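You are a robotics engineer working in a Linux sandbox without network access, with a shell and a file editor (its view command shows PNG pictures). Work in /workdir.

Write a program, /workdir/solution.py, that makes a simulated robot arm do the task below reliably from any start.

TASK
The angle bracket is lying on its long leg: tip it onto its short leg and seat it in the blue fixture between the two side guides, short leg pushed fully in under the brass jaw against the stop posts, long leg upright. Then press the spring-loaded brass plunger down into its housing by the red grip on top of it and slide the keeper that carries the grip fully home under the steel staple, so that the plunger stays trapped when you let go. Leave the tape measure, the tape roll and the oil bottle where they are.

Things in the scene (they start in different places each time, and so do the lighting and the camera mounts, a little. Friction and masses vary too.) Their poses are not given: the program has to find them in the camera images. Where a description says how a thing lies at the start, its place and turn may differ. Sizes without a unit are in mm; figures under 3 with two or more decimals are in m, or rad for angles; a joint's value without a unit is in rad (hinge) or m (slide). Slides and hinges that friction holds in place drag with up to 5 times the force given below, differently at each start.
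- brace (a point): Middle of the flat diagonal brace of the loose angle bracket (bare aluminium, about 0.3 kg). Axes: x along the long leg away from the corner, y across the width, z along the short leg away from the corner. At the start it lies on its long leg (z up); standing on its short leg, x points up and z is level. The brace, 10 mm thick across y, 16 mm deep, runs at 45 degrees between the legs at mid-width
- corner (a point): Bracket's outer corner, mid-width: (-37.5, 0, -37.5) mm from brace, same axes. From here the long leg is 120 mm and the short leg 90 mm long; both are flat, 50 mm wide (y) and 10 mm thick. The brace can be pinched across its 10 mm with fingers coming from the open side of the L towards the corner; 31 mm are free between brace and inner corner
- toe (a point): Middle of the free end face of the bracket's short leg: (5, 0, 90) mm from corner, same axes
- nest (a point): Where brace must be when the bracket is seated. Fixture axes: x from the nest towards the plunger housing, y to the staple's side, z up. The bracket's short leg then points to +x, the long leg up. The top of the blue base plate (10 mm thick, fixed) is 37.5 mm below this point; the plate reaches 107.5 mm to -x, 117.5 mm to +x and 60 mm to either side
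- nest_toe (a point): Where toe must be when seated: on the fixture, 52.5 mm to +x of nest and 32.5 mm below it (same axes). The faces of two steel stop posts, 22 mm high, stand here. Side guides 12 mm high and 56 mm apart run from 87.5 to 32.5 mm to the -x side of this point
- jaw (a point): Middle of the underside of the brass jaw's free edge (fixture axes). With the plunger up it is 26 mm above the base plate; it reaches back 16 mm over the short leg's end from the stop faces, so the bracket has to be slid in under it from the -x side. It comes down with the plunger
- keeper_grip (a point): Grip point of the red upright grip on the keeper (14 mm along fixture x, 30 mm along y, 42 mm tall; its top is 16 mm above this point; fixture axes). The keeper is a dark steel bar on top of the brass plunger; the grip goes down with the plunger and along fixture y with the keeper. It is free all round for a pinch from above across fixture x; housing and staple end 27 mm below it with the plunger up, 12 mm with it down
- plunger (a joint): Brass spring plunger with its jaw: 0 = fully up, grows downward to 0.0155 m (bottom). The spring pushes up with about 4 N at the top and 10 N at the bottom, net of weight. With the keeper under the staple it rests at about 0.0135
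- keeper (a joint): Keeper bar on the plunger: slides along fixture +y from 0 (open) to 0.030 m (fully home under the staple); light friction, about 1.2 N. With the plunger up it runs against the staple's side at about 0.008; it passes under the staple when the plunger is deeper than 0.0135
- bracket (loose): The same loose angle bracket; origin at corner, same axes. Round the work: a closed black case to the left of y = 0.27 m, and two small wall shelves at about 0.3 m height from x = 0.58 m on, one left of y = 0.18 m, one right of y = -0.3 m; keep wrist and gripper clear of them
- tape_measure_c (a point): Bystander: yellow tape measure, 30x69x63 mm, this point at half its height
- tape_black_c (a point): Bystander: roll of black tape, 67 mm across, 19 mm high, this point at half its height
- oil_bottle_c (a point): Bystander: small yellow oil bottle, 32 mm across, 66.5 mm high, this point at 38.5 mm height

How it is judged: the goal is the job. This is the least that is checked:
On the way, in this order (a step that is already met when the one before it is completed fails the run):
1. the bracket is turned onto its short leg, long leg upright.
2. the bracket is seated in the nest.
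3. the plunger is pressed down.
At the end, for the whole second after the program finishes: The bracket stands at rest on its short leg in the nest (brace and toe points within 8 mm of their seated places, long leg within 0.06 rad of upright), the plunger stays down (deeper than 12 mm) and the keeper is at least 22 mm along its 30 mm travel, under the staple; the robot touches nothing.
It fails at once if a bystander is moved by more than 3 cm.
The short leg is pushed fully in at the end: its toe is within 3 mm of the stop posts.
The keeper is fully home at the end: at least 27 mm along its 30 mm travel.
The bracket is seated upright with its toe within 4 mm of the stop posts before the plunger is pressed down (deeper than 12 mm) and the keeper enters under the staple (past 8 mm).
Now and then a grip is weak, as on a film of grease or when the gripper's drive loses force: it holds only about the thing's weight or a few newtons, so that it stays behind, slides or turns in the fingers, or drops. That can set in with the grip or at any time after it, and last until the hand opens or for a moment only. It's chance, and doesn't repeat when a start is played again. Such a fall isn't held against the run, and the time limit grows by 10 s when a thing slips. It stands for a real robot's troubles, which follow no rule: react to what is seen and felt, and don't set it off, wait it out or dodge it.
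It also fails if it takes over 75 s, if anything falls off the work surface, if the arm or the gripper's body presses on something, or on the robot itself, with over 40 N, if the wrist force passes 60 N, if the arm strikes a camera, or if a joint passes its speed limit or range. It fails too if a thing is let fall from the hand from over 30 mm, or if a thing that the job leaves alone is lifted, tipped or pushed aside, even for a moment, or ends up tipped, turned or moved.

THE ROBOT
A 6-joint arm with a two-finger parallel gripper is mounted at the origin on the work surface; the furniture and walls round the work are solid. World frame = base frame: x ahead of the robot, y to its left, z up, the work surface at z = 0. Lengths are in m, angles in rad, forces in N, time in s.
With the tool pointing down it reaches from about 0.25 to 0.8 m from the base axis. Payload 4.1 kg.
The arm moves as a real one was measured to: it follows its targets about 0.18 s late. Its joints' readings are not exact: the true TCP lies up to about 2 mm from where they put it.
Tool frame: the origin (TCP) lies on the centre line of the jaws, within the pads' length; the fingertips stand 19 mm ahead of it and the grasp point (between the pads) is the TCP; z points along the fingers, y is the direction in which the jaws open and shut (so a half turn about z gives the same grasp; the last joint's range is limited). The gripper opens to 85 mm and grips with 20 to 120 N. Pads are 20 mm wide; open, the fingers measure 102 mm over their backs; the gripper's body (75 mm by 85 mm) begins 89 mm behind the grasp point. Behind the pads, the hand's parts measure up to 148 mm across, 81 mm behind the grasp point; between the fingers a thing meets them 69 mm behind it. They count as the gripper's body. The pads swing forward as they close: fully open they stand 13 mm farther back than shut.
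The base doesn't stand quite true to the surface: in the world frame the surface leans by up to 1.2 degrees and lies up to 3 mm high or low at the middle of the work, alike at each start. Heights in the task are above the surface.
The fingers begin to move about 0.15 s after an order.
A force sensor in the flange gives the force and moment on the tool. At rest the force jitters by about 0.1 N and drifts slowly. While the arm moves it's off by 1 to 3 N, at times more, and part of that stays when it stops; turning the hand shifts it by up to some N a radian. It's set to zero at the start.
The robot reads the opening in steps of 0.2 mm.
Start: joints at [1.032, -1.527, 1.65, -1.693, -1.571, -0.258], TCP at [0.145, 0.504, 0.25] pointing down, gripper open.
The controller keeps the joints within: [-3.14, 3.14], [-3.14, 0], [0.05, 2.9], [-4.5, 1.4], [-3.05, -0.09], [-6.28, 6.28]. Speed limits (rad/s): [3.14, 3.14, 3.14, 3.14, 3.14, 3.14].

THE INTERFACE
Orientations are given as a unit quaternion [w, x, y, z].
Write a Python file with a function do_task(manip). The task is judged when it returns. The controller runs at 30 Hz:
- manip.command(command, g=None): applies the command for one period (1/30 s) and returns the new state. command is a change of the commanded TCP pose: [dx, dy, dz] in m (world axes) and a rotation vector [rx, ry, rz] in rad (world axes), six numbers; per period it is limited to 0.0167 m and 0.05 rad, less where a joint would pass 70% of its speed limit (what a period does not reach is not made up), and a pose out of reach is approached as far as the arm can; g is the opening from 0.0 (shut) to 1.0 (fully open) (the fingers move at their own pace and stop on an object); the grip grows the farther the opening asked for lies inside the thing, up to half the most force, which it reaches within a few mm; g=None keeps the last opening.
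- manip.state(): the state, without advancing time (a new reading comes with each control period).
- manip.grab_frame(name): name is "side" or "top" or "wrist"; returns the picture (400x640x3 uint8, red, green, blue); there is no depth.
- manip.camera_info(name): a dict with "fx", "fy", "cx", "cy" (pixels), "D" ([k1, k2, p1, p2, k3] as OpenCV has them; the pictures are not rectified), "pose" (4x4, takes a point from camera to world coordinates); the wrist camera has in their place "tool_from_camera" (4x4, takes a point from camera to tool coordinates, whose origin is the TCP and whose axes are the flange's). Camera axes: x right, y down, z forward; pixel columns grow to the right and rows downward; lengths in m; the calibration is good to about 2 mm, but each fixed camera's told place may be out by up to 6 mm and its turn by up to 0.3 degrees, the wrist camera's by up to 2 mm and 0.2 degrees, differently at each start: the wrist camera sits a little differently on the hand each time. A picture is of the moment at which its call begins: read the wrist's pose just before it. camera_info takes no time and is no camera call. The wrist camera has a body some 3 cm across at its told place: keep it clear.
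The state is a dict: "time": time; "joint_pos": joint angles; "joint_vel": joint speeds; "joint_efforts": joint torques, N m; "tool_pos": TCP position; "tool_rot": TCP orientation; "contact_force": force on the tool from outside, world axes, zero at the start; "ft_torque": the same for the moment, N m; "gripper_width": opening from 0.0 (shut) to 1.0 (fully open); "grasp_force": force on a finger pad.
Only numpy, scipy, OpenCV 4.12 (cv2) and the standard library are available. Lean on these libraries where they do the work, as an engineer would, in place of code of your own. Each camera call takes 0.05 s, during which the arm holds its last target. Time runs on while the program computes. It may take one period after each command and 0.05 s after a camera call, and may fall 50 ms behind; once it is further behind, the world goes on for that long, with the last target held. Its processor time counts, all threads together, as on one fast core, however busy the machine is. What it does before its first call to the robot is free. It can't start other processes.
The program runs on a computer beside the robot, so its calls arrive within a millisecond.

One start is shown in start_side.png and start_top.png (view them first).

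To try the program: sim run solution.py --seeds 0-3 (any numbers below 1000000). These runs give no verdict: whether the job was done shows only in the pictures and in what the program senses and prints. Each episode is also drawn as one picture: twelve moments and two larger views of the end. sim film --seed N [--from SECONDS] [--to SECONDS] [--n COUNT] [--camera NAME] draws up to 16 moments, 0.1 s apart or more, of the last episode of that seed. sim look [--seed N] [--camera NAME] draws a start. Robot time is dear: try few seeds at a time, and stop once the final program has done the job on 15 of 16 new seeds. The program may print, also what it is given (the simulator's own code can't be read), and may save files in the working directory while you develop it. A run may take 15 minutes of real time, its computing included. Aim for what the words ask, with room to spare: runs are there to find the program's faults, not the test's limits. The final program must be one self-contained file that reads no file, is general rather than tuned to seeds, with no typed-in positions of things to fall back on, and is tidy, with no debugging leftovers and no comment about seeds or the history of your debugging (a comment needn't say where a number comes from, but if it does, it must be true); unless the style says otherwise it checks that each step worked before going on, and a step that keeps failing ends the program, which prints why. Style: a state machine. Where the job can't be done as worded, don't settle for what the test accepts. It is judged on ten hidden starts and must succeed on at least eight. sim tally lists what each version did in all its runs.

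```bash
cd /workdir; ls -la; sim --help; nproc; python3 -c "import scipy,numpy;print(scipy.__version__,numpy.__version__)"
```

View /workdir/start_side.png

View /workdir/start_top.png

```text
total 824
drwxr-xr-x  3 agent agent   4096 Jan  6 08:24 .
drwxr-xr-x 23 root  root    4096 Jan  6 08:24 ..
drwxr-xr-x  2 agent agent   4096 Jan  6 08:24 pics
-rw-r--r--  1 agent agent 379299 Jan  1  1970 start_side.png
-rw-r--r--  1 agent agent 449319 Jan  1  1970 start_top.png
usage: sim [-h] {run,look,film,tally} ...

positional arguments:
  {run,look,film,tally}

options:
  -h, --help            show this help message and exit
4
1.16.1 2.3.5
```

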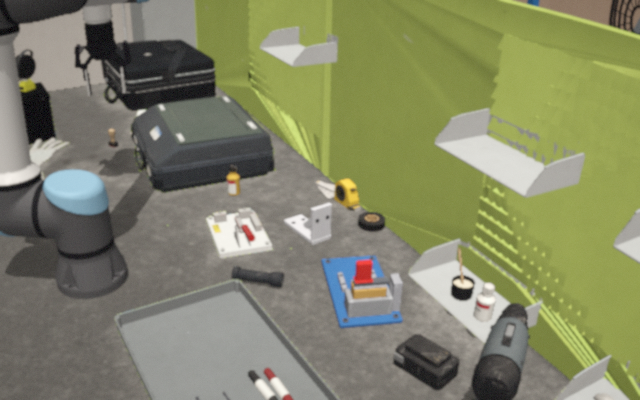

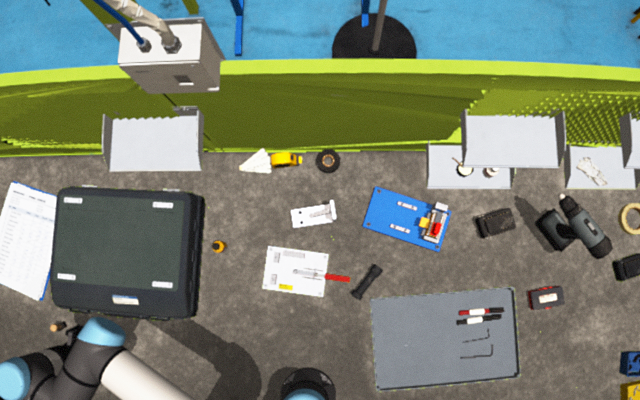

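```bash
cd /workdir; for c in run look film tally; do sim $c --help; done; ls pics; for s in 0 1 2 3 4 5; do sim look --seed $s; done; ls pics
```

```text
usage: sim run [-h] [--seeds SEEDS] [--film] program

positional arguments:
  program

options:
  -h, --help     show this help message and exit
  --seeds SEEDS
  --film
usage: sim look [-h] [--seed SEED] [--camera CAMERA]

options:
  -h, --help       show this help message and exit
  --seed SEED
  --camera CAMERA
usage: sim film [-h] [--seed SEED] [--from START] [--to STOP] [--n N]
                [--camera CAMERA]

options:
  -h, --help       show this help message and exit
  --seed SEED
  --from START
  --to STOP
  --n N
  --camera CAMERA
usage: sim tally [-h] [program]

positional arguments:
  program

options:
  -h, --help  show this help message and exit
picture: /workdir/pics/look_1.png
picture: /workdir/pics/look_2.png
picture: /workdir/pics/look_3.png
picture: /workdir/pics/look_4.png
picture: /workdir/pics/look_5.png
picture: /workdir/pics/look_6.png
look_1.png
look_2.png
look_3.png
look_4.png
look_5.png
look_6.png
```

```bash
cd /workdir; python3 -c "
import cv2
for i in range(1,7): print(cv2.imread(f'pics/look_{i}.png').shape)"
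```

View /workdir/pics/look_1.png

```text
(400, 640, 3)
(400, 640, 3)
(400, 640, 3)
(400, 640, 3)
(400, 640, 3)
(400, 640, 3)
```

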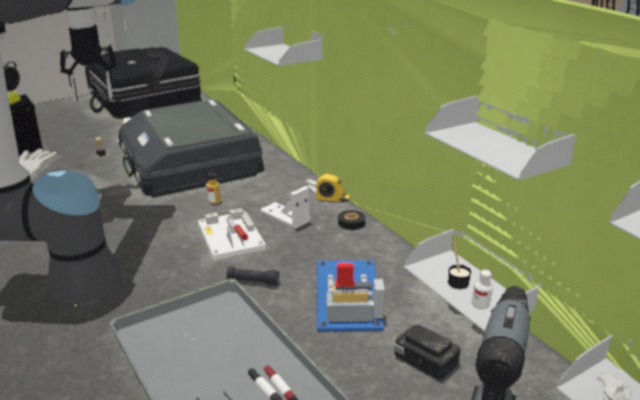

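```bash
cd /workdir; rm pics/*; for s in 0 1 2 3 4 5 6 7 8 9 10 11; do sim look --seed $s --camera top; done >/dev/null; ls pics; python3 -c "
import cv2,glob,numpy as np
f=sorted(glob.glob('pics/look_*'),key=lambda s:int(s.split('_')[1][:-4]))
im=[cv2.resize(cv2.imread(x)[130:320,190:490],None,fx=2,fy=2,interpolation=cv2.INTER_CUBIC) for x in f]
cv2.imwrite('m.png',np.vstack([np.hstack(im[i:i+3]) for i in range(0,12,3)]))"
```

View /workdir/m.png

```text
look_10.png
look_11.png
look_12.png
look_13.png
look_14.png
look_15.png
look_16.png
look_17.png
look_18.png
look_7.png
look_8.png
look_9.png
```

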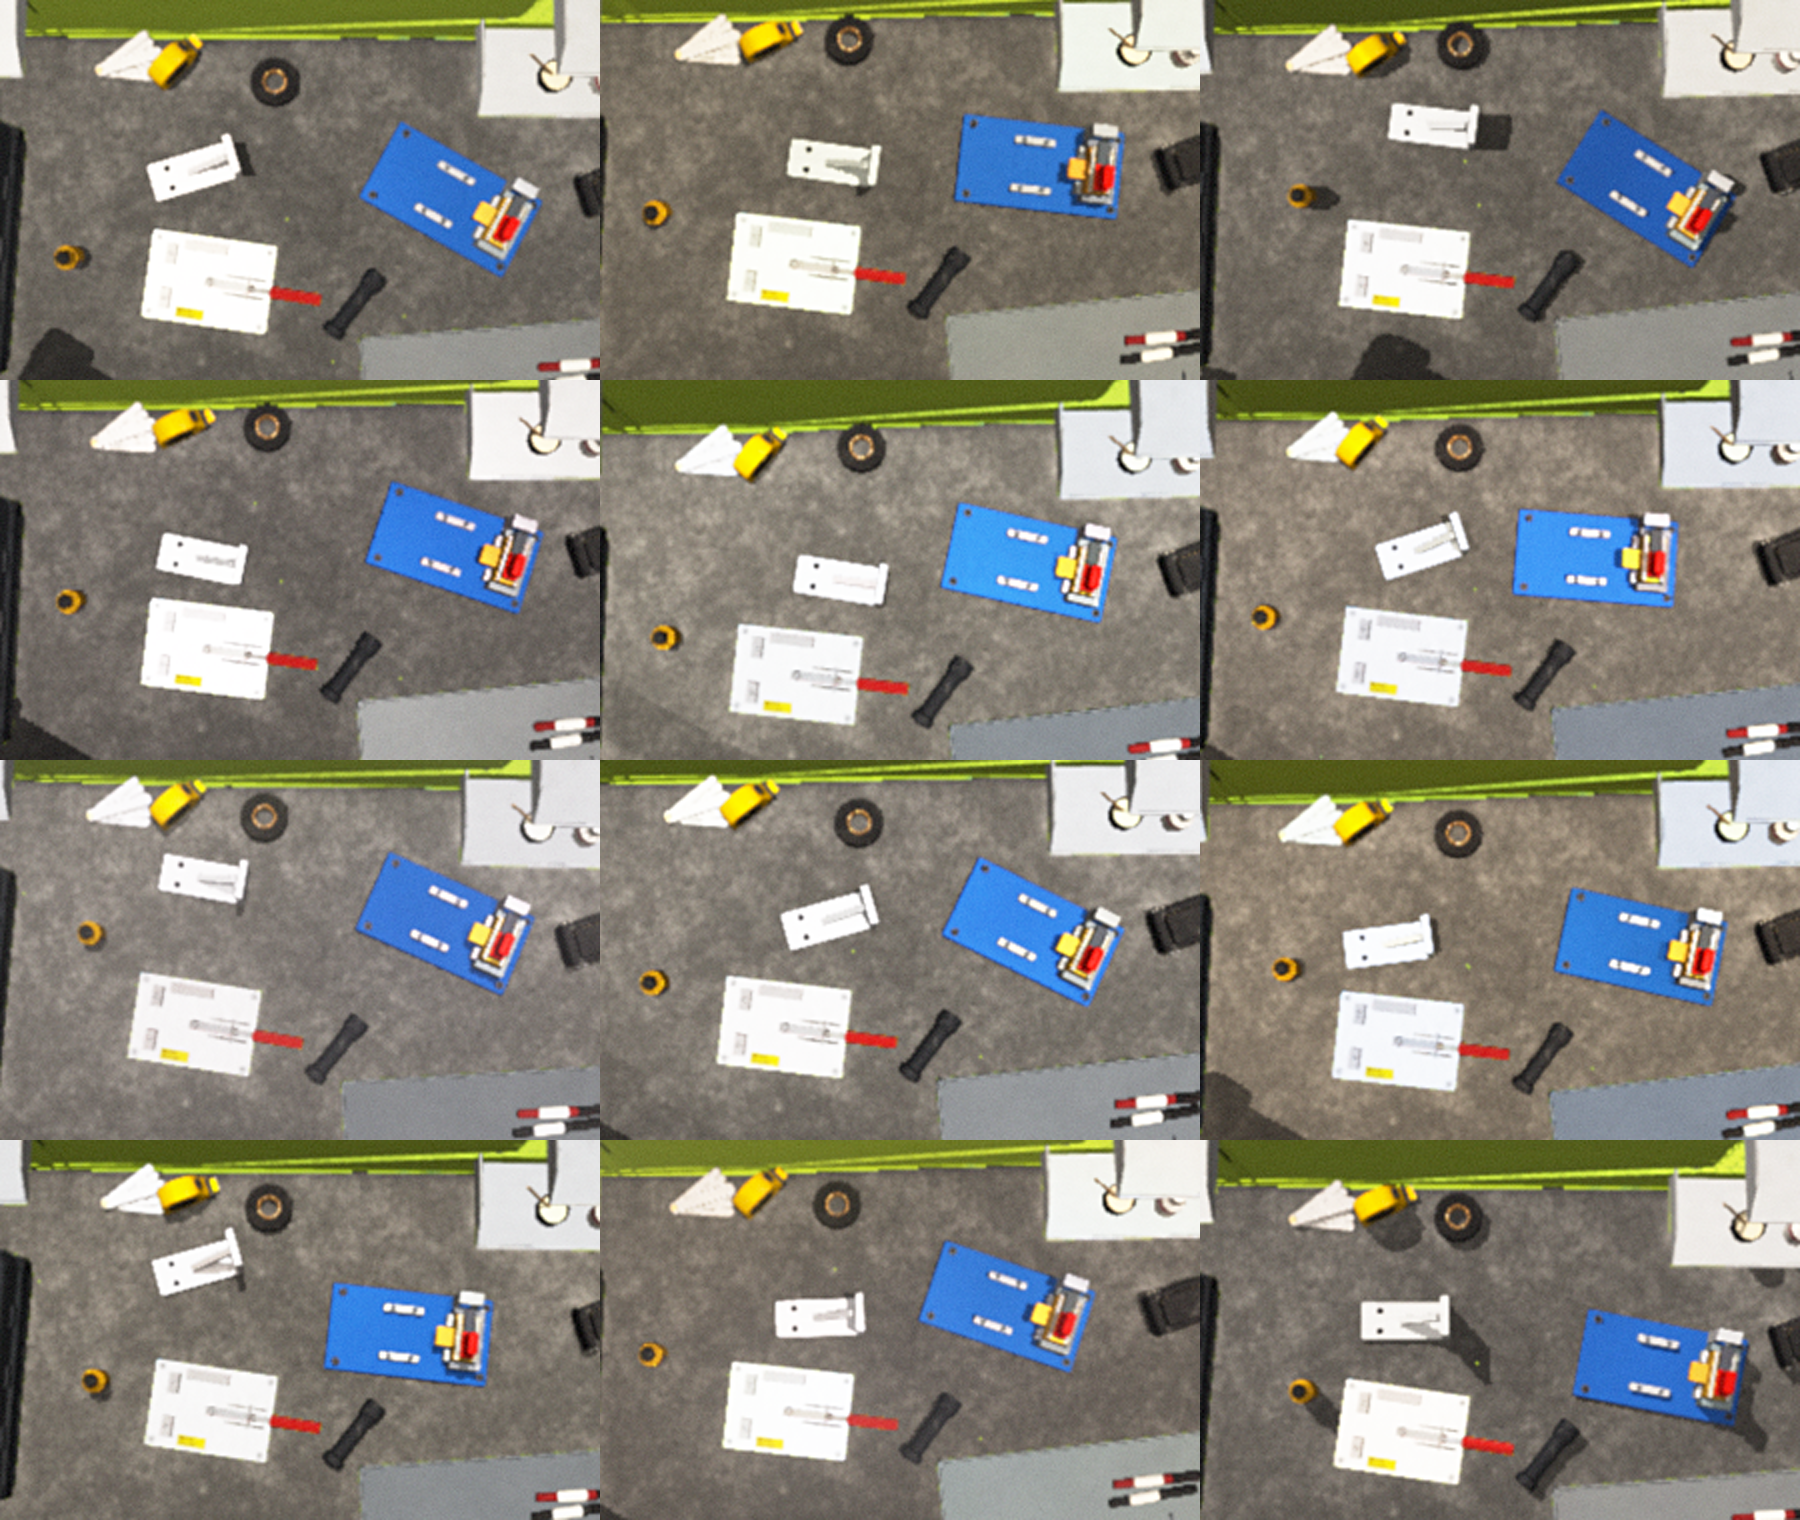

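```bash
cd /workdir; mkdir -p dev data; cat > dev/p0.py <<'E'
import numpy as np, cv2
def do_task(m):
    np.set_printoptions(precision=4,suppress=True)
    print(m.state())
    for n in ("side","top","wrist"):
        print(n,m.camera_info(n))
        cv2.imwrite(f"/workdir/data/p0_{n}.png",m.grab_frame(n)[...,::-1])
E
sim run dev/p0.py --seeds 0
```

```text
seed 0: ran (1.45 s)
  peaks (forces smoothed over 0.04 s; joint_speed as a share of its limit): {'wrist_N': 0.02, 'joint_speed': 0.0}
  printed:
    {'time': 0.0, 'joint_pos': array([ 1.0319, -1.5271,  1.6496, -1.6932, -1.5708, -0.2581]), 'joint_vel': array([ 0.0003, -0.0001, -0.0014, -0.0004, -0.0005, -0.0004]), 'joint_efforts': array([  0.2851, -25.4649, -22.8841,  -2.5281,  -0.0122,   0.0129]), 'tool_pos': array([0.1455, 0.5044, 0.2502]), 'tool_rot': array([ 0.    ,  0.7991,  0.6012, -0.    ]), 'contact_force': array([0., 0., 0.]), 'ft_torque': array([-0.    , -0.0004,  0.0002]), 'grasp_force': 0.0, 'gripper_width': 0.9990632318501169}
    side {'fx': 599.7939985296356, 'fy': 599.7939985296356, 'cx': 312.05925422940174, 'cy': 203.55322639226367, 'D': array([-0.1916,  0.    ,  0.    ,  0.    ,  0.    ]), 'pose': array([[ 0.8776, -0.2279,  0.4218, -0.0592],
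           [-0.479 , -0.3801,  0.7913, -1.1109],
           [-0.02  , -0.8964, -0.4427,  0.6657],
           [ 0.    ,  0.    ,  0.    ,  1.    ]])}
    top {'fx': 511.05082019626536, 'fy': 511.05082019626536, 'cx': 324.6236914740702, 'cy': 205.718002106104, 'D': array([-0.1704,  0.    ,  0.    ,  0.    ,  0.    ]), 'pose': array([[ 0.0027, -0.9945,  0.1048,  0.3732],
           [-0.9999, -0.0016,  0.011 , -0.0609],
           [-0.0107, -0.1049, -0.9944,  1.3926],
           [ 0.    ,  0.    ,  0.    ,  1.    ]])}
    wrist {'fx': 415.94001433415644, 'fy': 415.94001433415644, 'cx': 314.4598844690676, 'cy': 201.81600491911115, 'D': array([-0.068,  0.   ,  0.   ,  0.   ,  0.   ]), 'tool_from_camera': array([[-0.0016, -0.9652, -0.2616,  0.0794],
           [ 1.    , -0.0017, -0.    , -0.0128],
           [-0.0004, -0.2616,  0.9652, -0.1693],
           [ 0.    ,  0.    ,  0.    ,  1.    ]])}
1 run
```

View /workdir/data/p0_wrist.png

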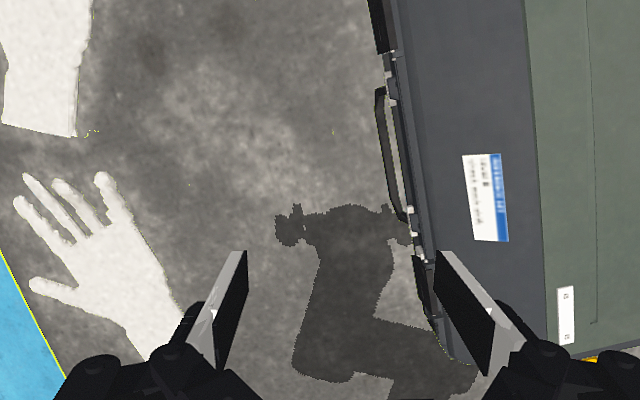

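```bash
cd /workdir; cat > dev/lib.txt <<'E'
import numpy as np, cv2, pickle, time
from scipy.spatial.transform import Rotation as Rot
np.set_printoptions(precision=4,suppress=True,linewidth=200)
def pose(s):
    q=s["tool_rot"]; return np.array(s["tool_pos"]),Rot.from_quat([q[1],q[2],q[3],q[0]]).as_matrix()
def move(m,p,R,v=0.3,w=1.0,g=None):
    p0,R0=pose(m.state()); d=np.array(p)-p0; r=Rot.from_matrix(R@R0.T).as_rotvec()
    n=int(max(np.linalg.norm(d)/v,np.linalg.norm(r)/w,0.3)*1.5*30)
    u=np.linspace(0,1,n+1); u=np.diff(u*u*(3-2*u))
    for k in u: m.command(np.r_[d,r]*k,g)
    for k in range(14): s=m.command(np.zeros(6))
    p1,R1=pose(s); print("t",round(s['time'],2),"err",p1-p,Rot.from_matrix(R1@R.T).as_rotvec(),s['joint_pos'],s['contact_force'])
def snap(m,n):
    p,R=pose(m.state()); c=dict(m.camera_info(n)); im=m.grab_frame(n)
    if n=="wrist":
        T=np.eye(4);T[:3,:3]=R;T[:3,3]=p; c["pose"]=T@c["tool_from_camera"]
    c["im"]=im; c["name"]=n; return c
def unproj(c,uv,z):
    K=np.array([[c['fx'],0,c['cx']],[0,c['fy'],c['cy']],[0,0,1]])
    n=cv2.undistortPoints(np.array(uv,float).reshape(-1,1,2),K,c['D']).reshape(-1,2)
    d=np.c_[n,np.ones(len(n))]@c['pose'][:3,:3].T; o=c['pose'][:3,3]
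    return o+d*((z-o[2])/d[:,2:])
def toolR(yaw,tilt):
    # yaw: heading of tool x when pointing down; tilt about tool y
    return Rot.from_euler('z',yaw).as_matrix()@np.diag([1,-1,-1.])@Rot.from_euler('y',tilt).as_matrix()
E
cat dev/lib.txt > dev/p1.py; cat >> dev/p1.py <<'E'
def do_task(m):
    V=[snap(m,"top"),snap(m,"side")]
    b=unproj(V[0],[[288,214]],0.01)[0]; f=unproj(V[0],[[425,233]],0.01)[0]; print(b,f)
    b[2]=f[2]=0
    move(m,[0.35,0.2,0.28],toolR(np.pi/2,0))
    for c,yaw,tilt,d in [(b,90,0,.14),(b,90,25,.14),(b,90,-30,.12),(f,90,0,.16),(f,90,25,.13),(f,90,-35,.15),(f,180,20,.15),(f,180,-10,.15)]:
        R=toolR(np.radians(yaw),-np.radians(tilt))
        move(m,c+[0,0,0.02]-R[:,2]*d,R); V.append(snap(m,"wrist"))
    pickle.dump(V,open("/workdir/data/p1.pkl","wb"))
E
sim run dev/p1.py --seeds 0; python3 -c "
import pickle,cv2,numpy as np
V=pickle.load(open('data/p1.pkl','rb'))
im=[v['im'][...,::-1] for v in V[2:]]
cv2.imwrite('m.png',np.vstack([np.hstack(im[i:i+2]) for i in range(0,8,2)]))"
```

View /workdir/m.png

```text
seed 0: ran (18.3 s)
  peaks (forces smoothed over 0.04 s; joint_speed as a share of its limit): {'wrist_N': 1.38, 'joint_speed': 0.36}
  printed:
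    [0.4962 0.0539 0.01  ] [ 0.4448 -0.3188  0.01  ]
    t 2.4 err [-0.      0.0001 -0.    ] [ 0.     -0.     -0.0001] [ 0.1805 -1.837   1.8459 -1.5798 -1.5708 -1.3902] [-1.7555  0.652  -0.4213]
    t 4.03 err [-0.      0.      0.0001] [0.     0.0001 0.0001] [-0.1636 -1.5381  1.8983 -1.931  -1.5708 -1.7345] [-1.8618  0.4971  0.1637]
    t 5.18 err [ 0.     -0.0001 -0.    ] [0.0009 0.0001 0.0001] [ 0.1959 -1.3903  1.8184 -1.9085 -1.9974 -1.3554] [-1.5059 -0.7945 -2.0941]
    t 7.13 err [0.     0.0001 0.    ] [-0.001   0.     -0.0001] [-0.556  -1.4359  1.9137 -1.7535 -1.1329 -2.1928] [-1.7148  0.1561  2.2569]
    t 9.25 err [ 0.      0.0001 -0.    ] [0.0005 0.     0.    ] [-0.8692 -1.439   1.7362 -1.8676 -1.5705 -2.44  ] [-1.5679  0.2989  0.0348]
    t 10.4 err [ 0.     -0.0001  0.    ] [0.0008 0.0001 0.0001] [-0.5997 -1.521   2.0939 -2.4005 -1.9266 -2.2171] [-1.3849 -0.7357 -1.8868]
    t 12.48 err [-0.      0.0001 -0.0001] [-0.0009  0.     -0.0001] [-1.095  -0.9645  1.1684 -1.2188 -1.3053 -2.7418] [-1.4902  0.0809  2.823 ]
    t 15.67 err [ 0. -0.  0.] [ 0.0001  0.0003 -0.0002] [-1.1387 -1.6652  2.1084 -2.165  -1.2553 -4.256 ] [-5.0538 -5.3157 -1.9009]
    t 16.95 err [-0.0001  0.     -0.    ] [ 0.0001 -0.0008  0.0002] [-0.7705 -1.2868  1.5596 -1.7183 -1.6914 -3.9047] [-5.6486 -5.1808  0.658 ]
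seed 0 drawn, picture: /workdir/pics/film_2_0.png
1 run
```

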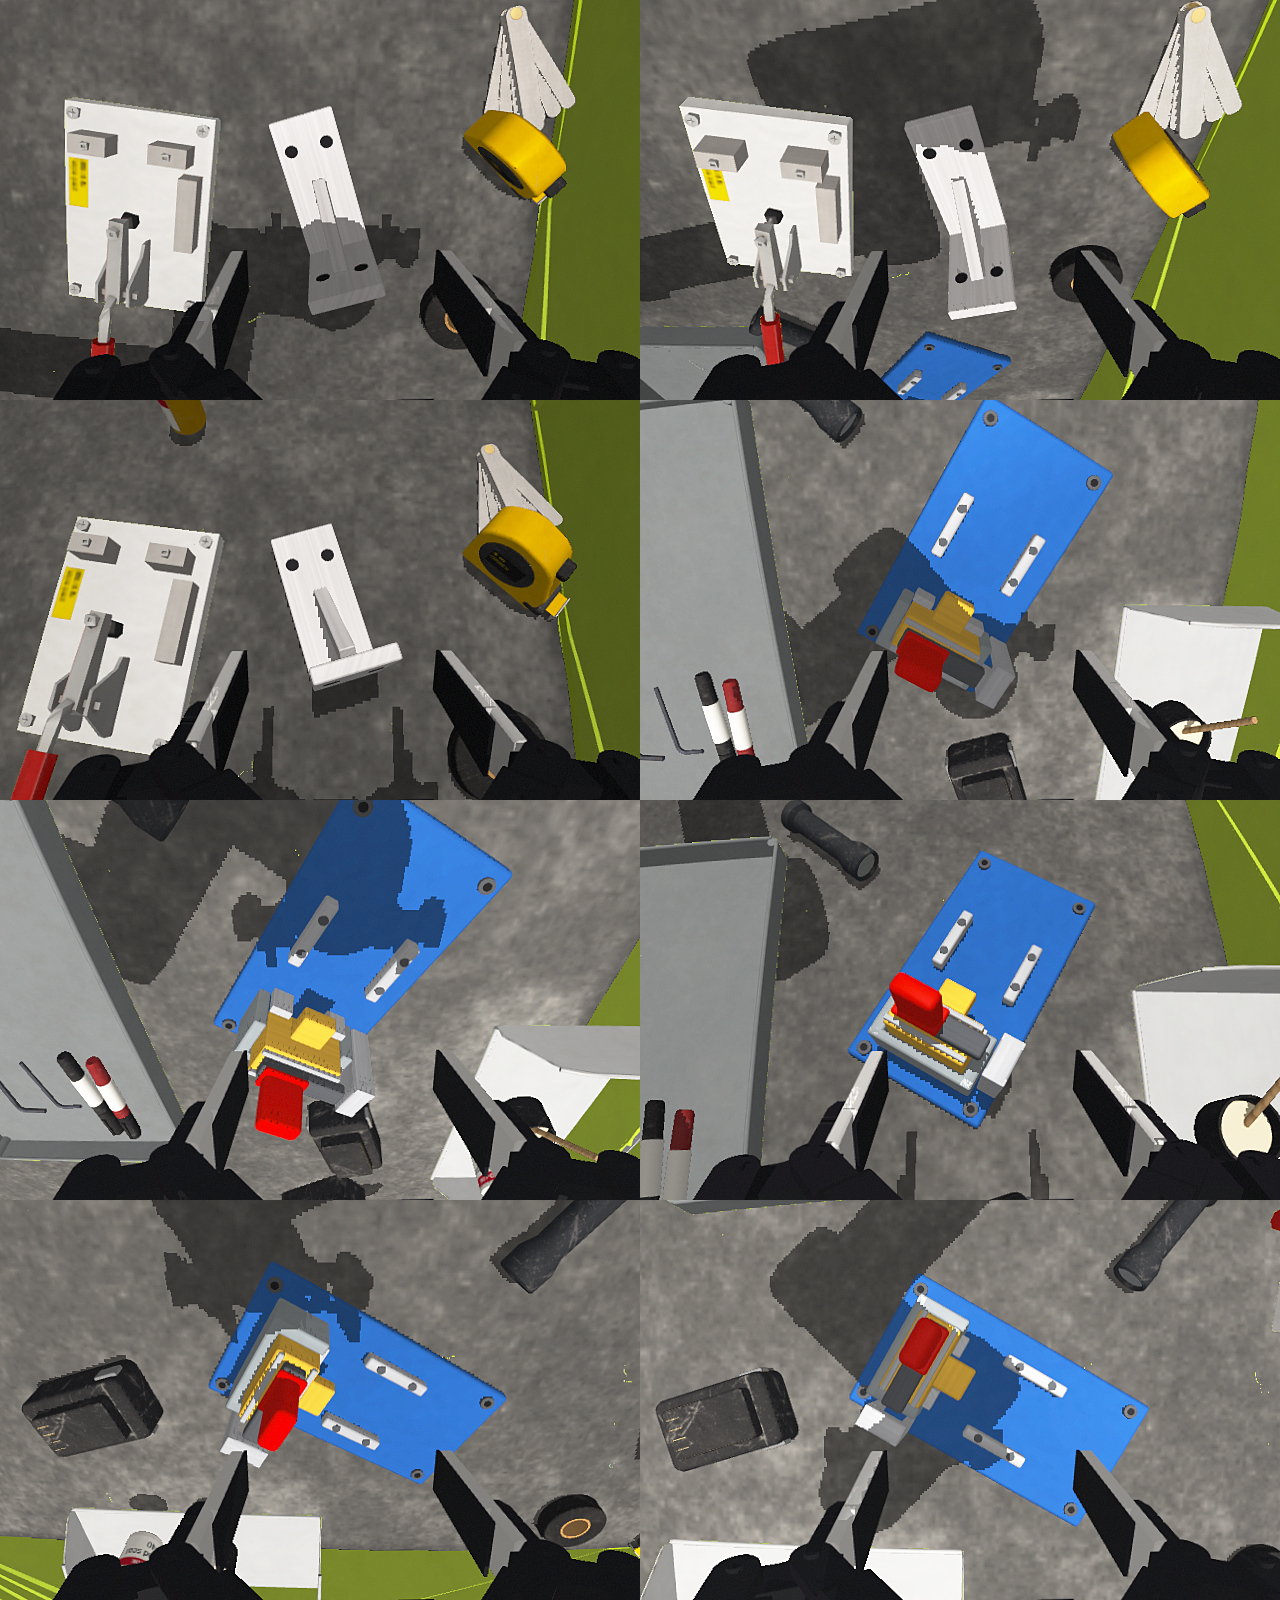

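```bash
cd /workdir; python3 -c "
import pickle,cv2,numpy as np
V=pickle.load(open('data/p1.pkl','rb'))
def cr(i,x,y,s=300): return cv2.resize(V[i]['im'][y:y+s,x:x+s,::-1],None,fx=3,fy=3,interpolation=cv2.INTER_CUBIC)
cv2.imwrite('m.png',np.vstack([np.hstack([cr(6,200,50),cr(7,180,40)]),np.hstack([cr(8,200,40),cr(9,200,50)])]))"
```

View /workdir/m.png

View /workdir/pics/film_2_0.png

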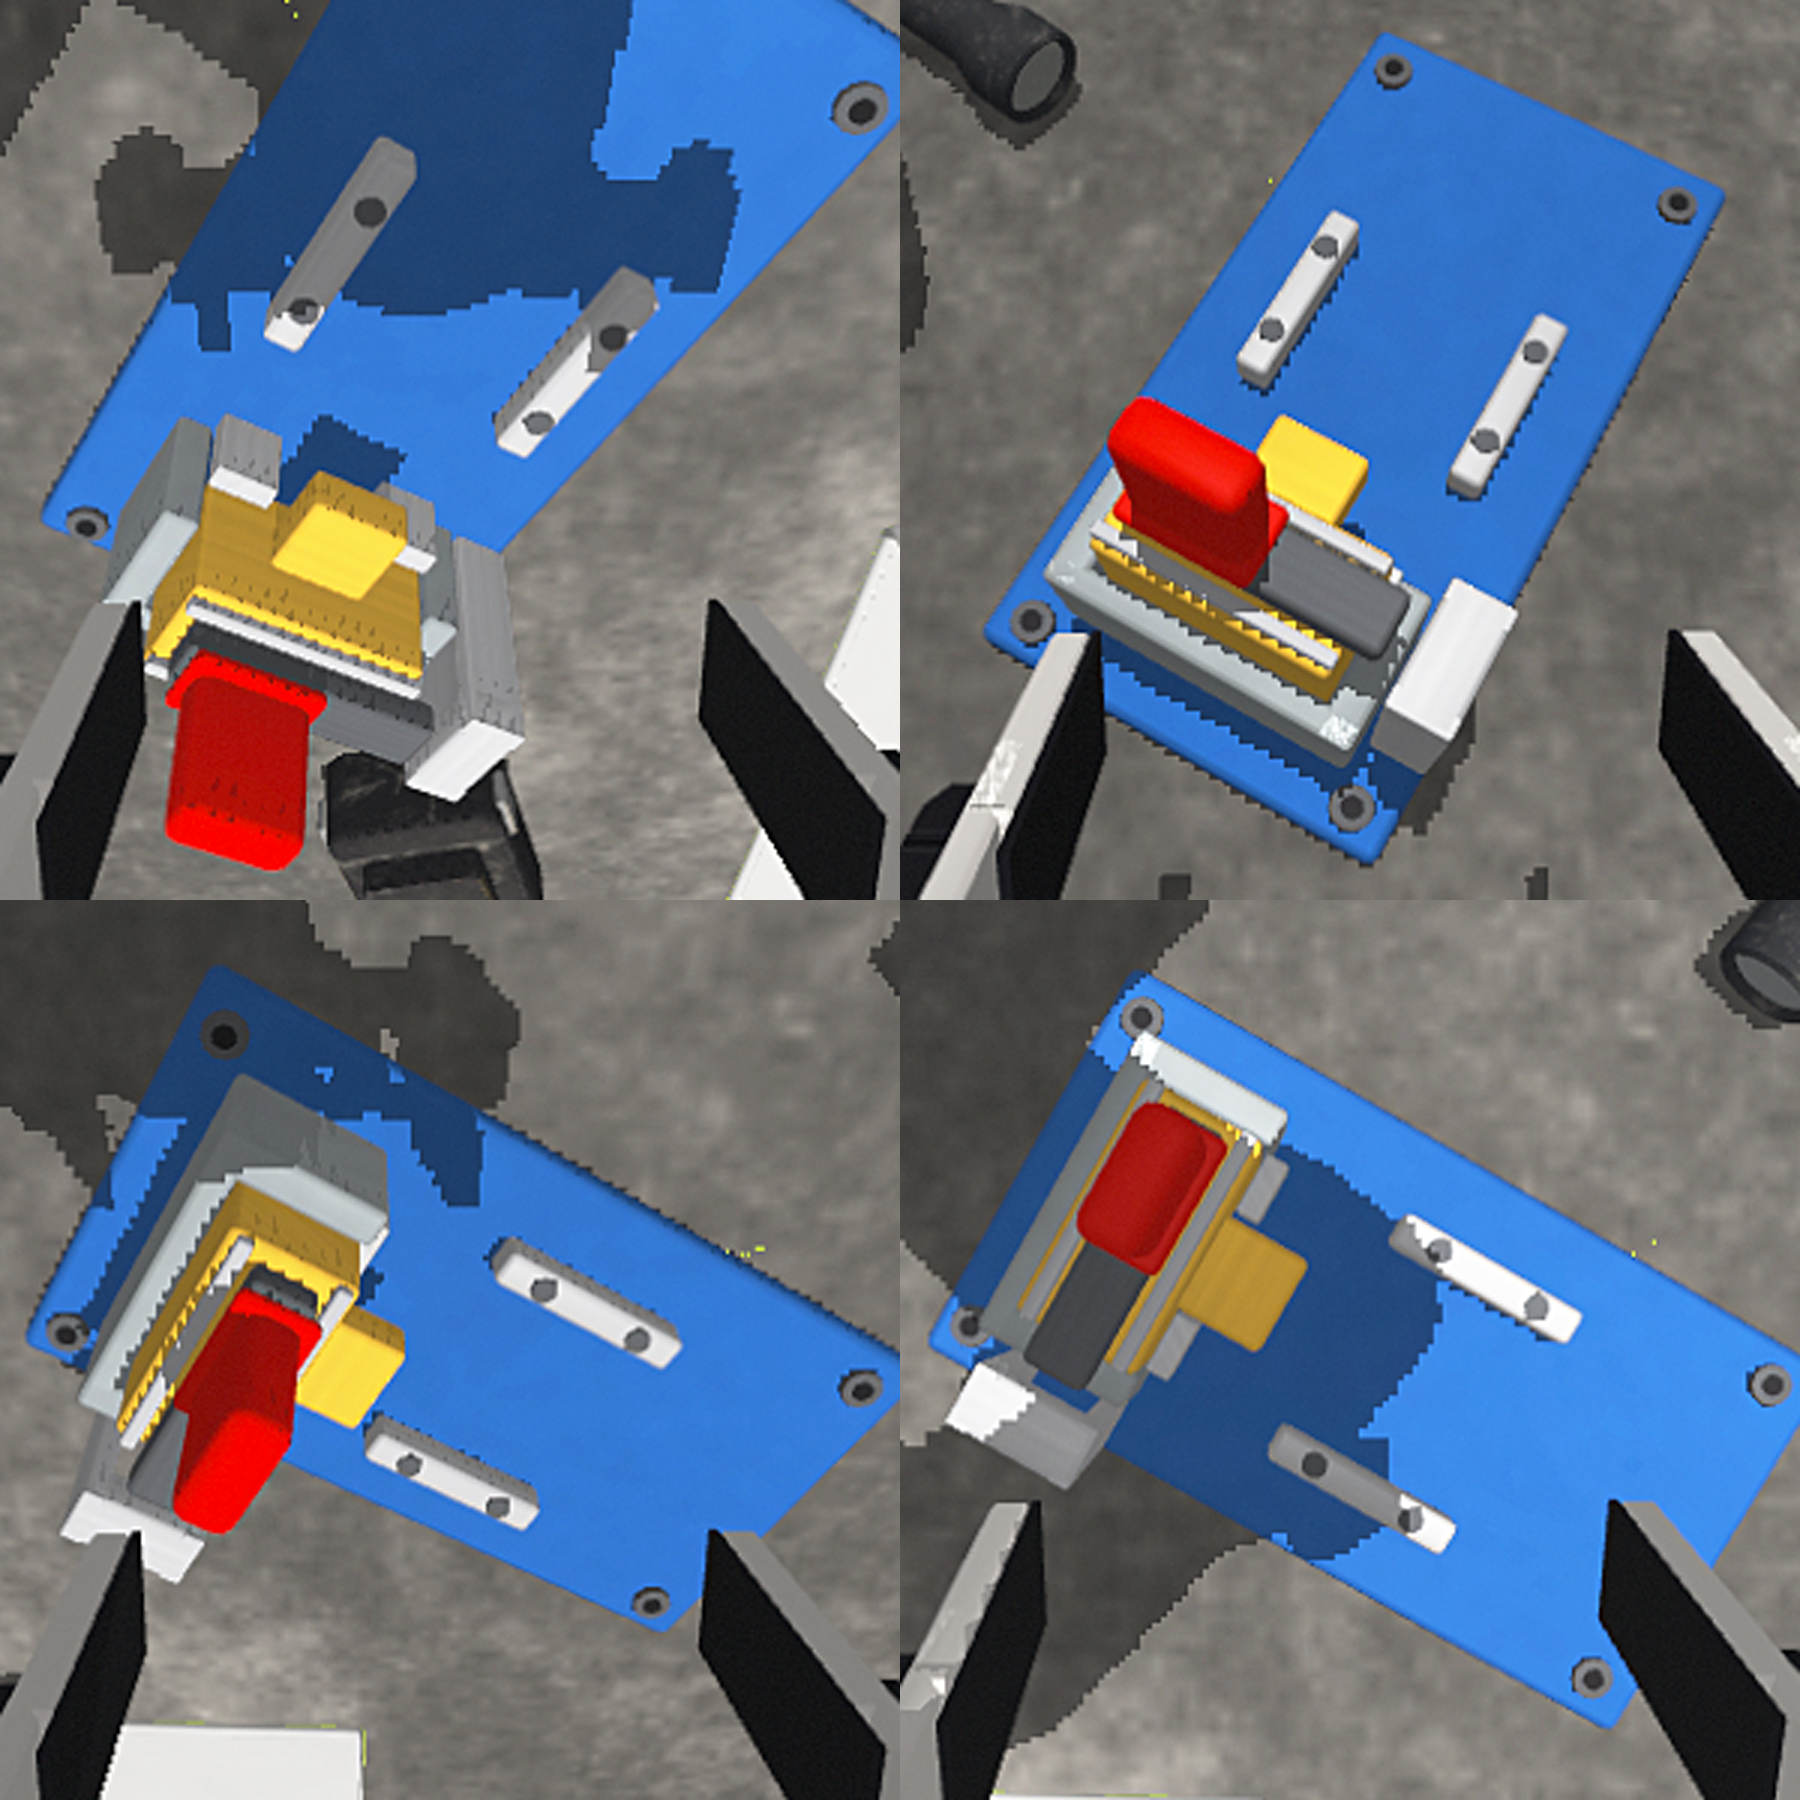

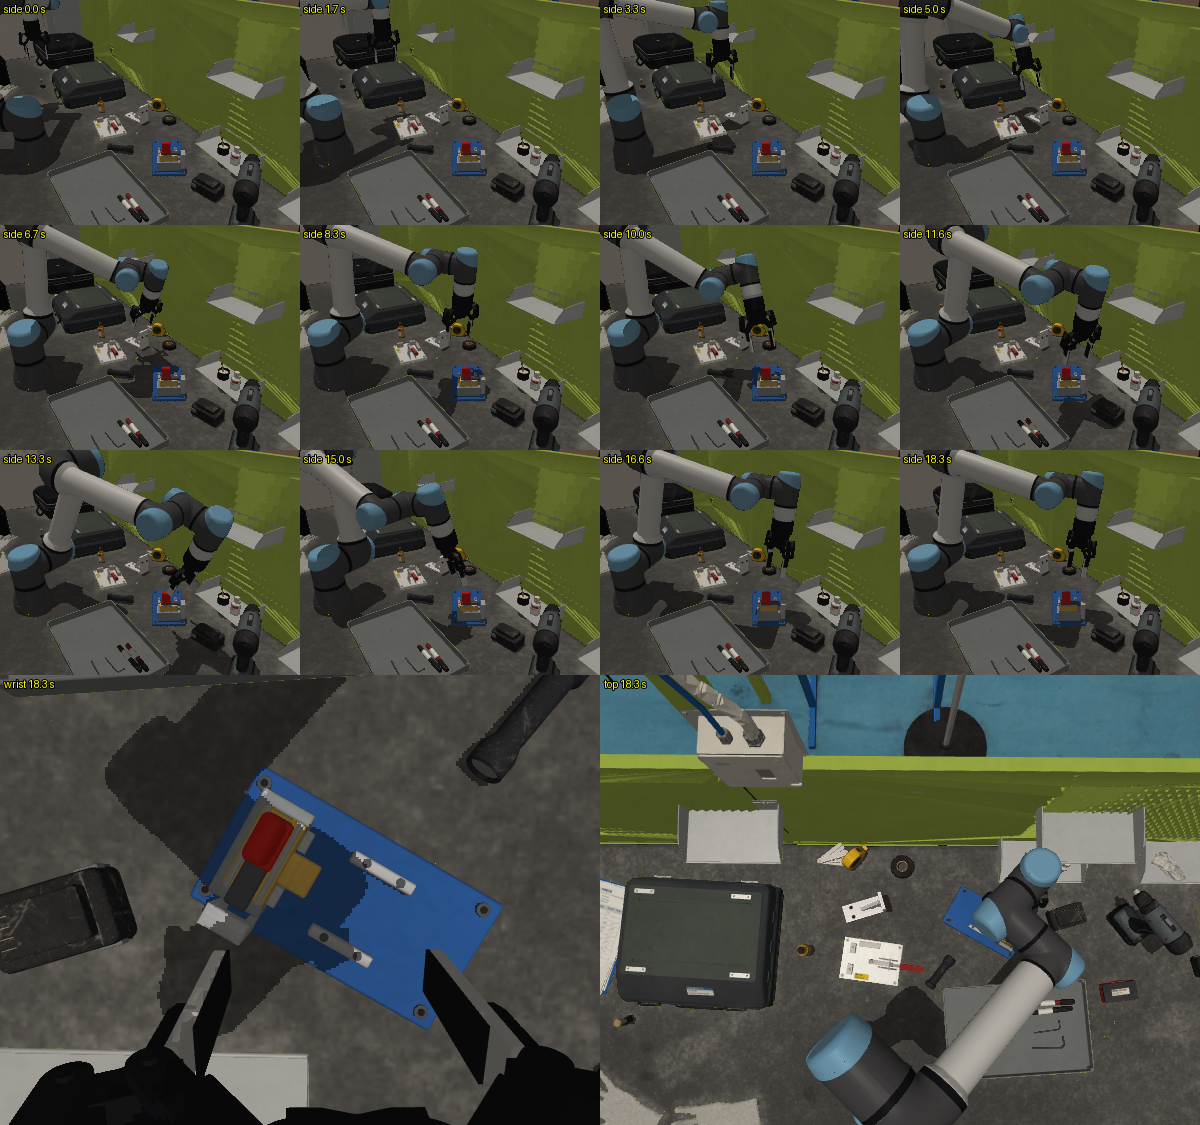

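```bash
cd /workdir; cat dev/lib.txt > dev/tri.py; cat >> dev/tri.py <<'E'
V=pickle.load(open('data/p1.pkl','rb'))
O={6:(200,50,0,0),7:(180,40,900,0),8:(200,40,0,900),9:(200,50,900,900)}
def tri(obs,crop=True):
    A=np.zeros((3,3));b=np.zeros(3);L=[]
    for i,(X,Y) in obs.items():
        if crop: x0,y0,ox,oy=O[i]; X,Y=x0+(X-ox+.5)/3-.5,y0+(Y-oy+.5)/3-.5
        o=V[i]['pose'][:3,3]; d=unproj(V[i],[[X,Y]],0)[0]-o; d/=np.linalg.norm(d); P=np.eye(3)-np.outer(d,d);A+=P;b+=P@o;L.append((P,o))
    p=np.linalg.solve(A,b); return p,max(np.linalg.norm(P@(p-o)) for P,o in L)
F=dict(A={7:(1393,69),9:(1771,1384),8:(860,1389)},B={6:(862,110),7:(1677,202),8:(651,1603),9:(1593,1678)},C={6:(86,526),7:(1031,621),8:(224,1036),9:(1141,1017)},D={7:(1351,807),8:(65,1334),9:(969,1326)},
g1={6:(370,211),7:(1325,245),8:(637,1339),9:(1536,1307)},g2={6:(302,311),7:(1271,329),8:(544,1289),9:(1438,1250)},g3={6:(614,339),7:(1535,350),8:(498,1506),9:(1410,1519)},g4={6:(539,423),7:(1487,440),8:(408,1465),9:(1314,1465)},
red={6:(235,838),7:(1187,452),8:(232,1474),9:(1143,1182)},j1={6:(315,503),7:(1282,416),8:(404,1356),9:(1307,1265)},j2={6:(404,545),7:(1368,462),8:(357,1428),9:(1256,1352)},
s1={6:(523,740),7:(1517,612),8:(178,1582),9:(1066,1487)},s2={6:(455,801),7:(1450,741),8:(62,1531),9:(945,1422)},s3={6:(406,783),7:(1386,707),8:(83,1492),9:(973,1364)},s4={6:(476,720),7:(1455,579),8:(204,1543),9:(1097,1434)})
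P={k:tri(v) for k,v in F.items()}
a,b,c,d=[P[k][0] for k in "ABCD"]; x=c+d-a-b;x/=np.linalg.norm(x);y=b+d-a-c;y-=x*(x@y);y/=np.linalg.norm(y);R=np.c_[x,y,np.cross(x,y)];o=(a+b+c+d)/4-.005*x
print(R,o)
for k,(p,e) in P.items(): print(k,(R.T@(p-o)*1e3).round(1),round(e*1e3,1))
# bracket holes
for i in (2,3,4):
    g=V[i]['im'].max(2); n,l,st,ce=cv2.connectedComponentsWithStats((g<50).astype(np.uint8))
    print(i,[(ce[k].round(1).tolist(),st[k,4]) for k in range(n) if 40<st[k,4]<200])
H=[tri(o,False) for o in ({2:(291.5,151.5),3:(289.5,153.5),4:(292,164.5)},{2:(326.5,141.5),3:(326,144.5),4:(327,154.5)},{2:(322.5,276.5),3:(321,277.5)},{2:(361,267.5),3:(356.5,271)})]
C=[tri(o,False) for o in ({2:(269.5,123.5),3:(265,125),4:(271,138.5)},{2:(331,106),3:(331,109),4:(332,123.5)},{2:(313,315),3:(310,319),4:(313,684)if 0 else (311,271)},)]
print(H,C)
a,b,c,d=[h[0] for h in H]; y=a-b;y/=np.linalg.norm(y);z=R[:,2];x=np.cross(y,z);Rb=np.c_[x,y,z];o=(C[0][0]+C[1][0])/2-Rb@[.12,0,.01]
for p,e in H+C: print((Rb.T@(p-o)*1e3).round(1))
print(o)
E
python3 dev/tri.py;  python3 -c "
import pickle,cv2,numpy as np
V=pickle.load(open('data/p1.pkl','rb'))
def cr(i,x,y): return cv2.resize(V[i]['im'][y:y+240,x:x+160,::-1],None,fx=4,fy=4,interpolation=cv2.INTER_CUBIC)
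cv2.imwrite('m.png',np.hstack([cr(2,250,90),cr(3,250,90),cr(4,250,90)]))"
```

View /workdir/m.png

```text
[[-0.4986  0.8668 -0.0099]
 [-0.8666 -0.4987 -0.0185]
 [-0.021  -0.0006  0.9998]] [ 0.4544 -0.2926  0.0096]
A [-93.7 -47.6   1.1] 0.5
B [-95.4  47.6  -1.1] 1.2
C [104.5 -48.1  -1.1] 1.3
D [104.6  48.1   1.1] 0.6
g1 [-25.7 -33.2   8.6] 1.1
g2 [  4.4 -33.3   8.8] 1.3
g3 [-25.6  32.7   9.1] 0.9
g4 [ 4.3 33.1  8.7] 1.1
red [ 71.4  -9.2 101.6] 1.3
j1 [ 33.8 -12.2  34.8] 1.7
j2 [33.9 12.  35.9] 1.5
s1 [56.7 59.3 60.6] 1.1
s2 [87.8 59.7 60.1] 1.0
s3 [88.3 45.  60. ] 1.4
s4 [56.5 44.9 60.1] 0.9
2 [([325.7, 141.3], np.int32(108)), ([290.9, 151.5], np.int32(109)), ([552.2, 191.2], np.int32(87)), ([131.9, 218.9], np.int32(115)), ([215.5, 232.2], np.int32(154)), ([360.7, 267.0], np.int32(68)), ([322.5, 277.1], np.int32(67))]
3 [([251.9, 56.0], np.int32(118)), ([337.9, 121.4], np.int32(57)), ([207.6, 117.9], np.int32(74)), ([265.8, 144.7], np.int32(100)), ([533.2, 141.4], np.int32(48)), ([325.9, 144.1], np.int32(114)), ([289.1, 153.2], np.int32(100)), ([252.8, 164.7], np.int32(47)), ([269.2, 179.0], np.int32(67)), ([275.7, 193.3], np.int32(59)), ([264.6, 212.6], np.int32(74)), ([134.3, 214.2], np.int32(137)), ([102.0, 267.5], np.int32(100)), ([44.1, 260.4], np.int32(50)), ([356.2, 271.2], np.int32(92)), ([83.6, 277.4], np.int32(100)), ([320.7, 277.6], np.int32(92)), ([116.4, 317.8], np.int32(135))]
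4 [([326.9, 154.8], np.int32(101)), ([291.8, 164.5], np.int32(104)), ([472.0, 170.6], np.int32(55)), ([116.5, 229.9], np.int32(135)), ([337.2, 398.8], np.int32(51))]
[(array([0.4657, 0.0869, 0.0105]), np.float64(0.0005883941733365556)), (array([0.4925, 0.0947, 0.0109]), np.float64(0.0006912514254199127)), (array([0.4886, 0.0054, 0.0597]), np.float64(0.0002803515120793187)), (array([0.5157, 0.0118, 0.0587]), np.float64(0.0003422894810883569))] [(array([0.449 , 0.1089, 0.0083]), np.float64(0.0006957812221308276)), (array([0.496 , 0.1216, 0.0086]), np.float64(0.0013514597614164045)), (array([ 0.4813, -0.0028,  0.0936]), np.float64(0.0025208468866760804))]
[94.7 14.5 12.7]
[ 94.7 -13.4  12.7]
[10.8 14.6 63.1]
[  9.3 -13.2  61.8]
[120.5  24.3  10.2]
[119.5 -24.3   9.8]
[ 5.6 23.5 97.2]
[ 0.5063  0.0003 -0.0033]
```

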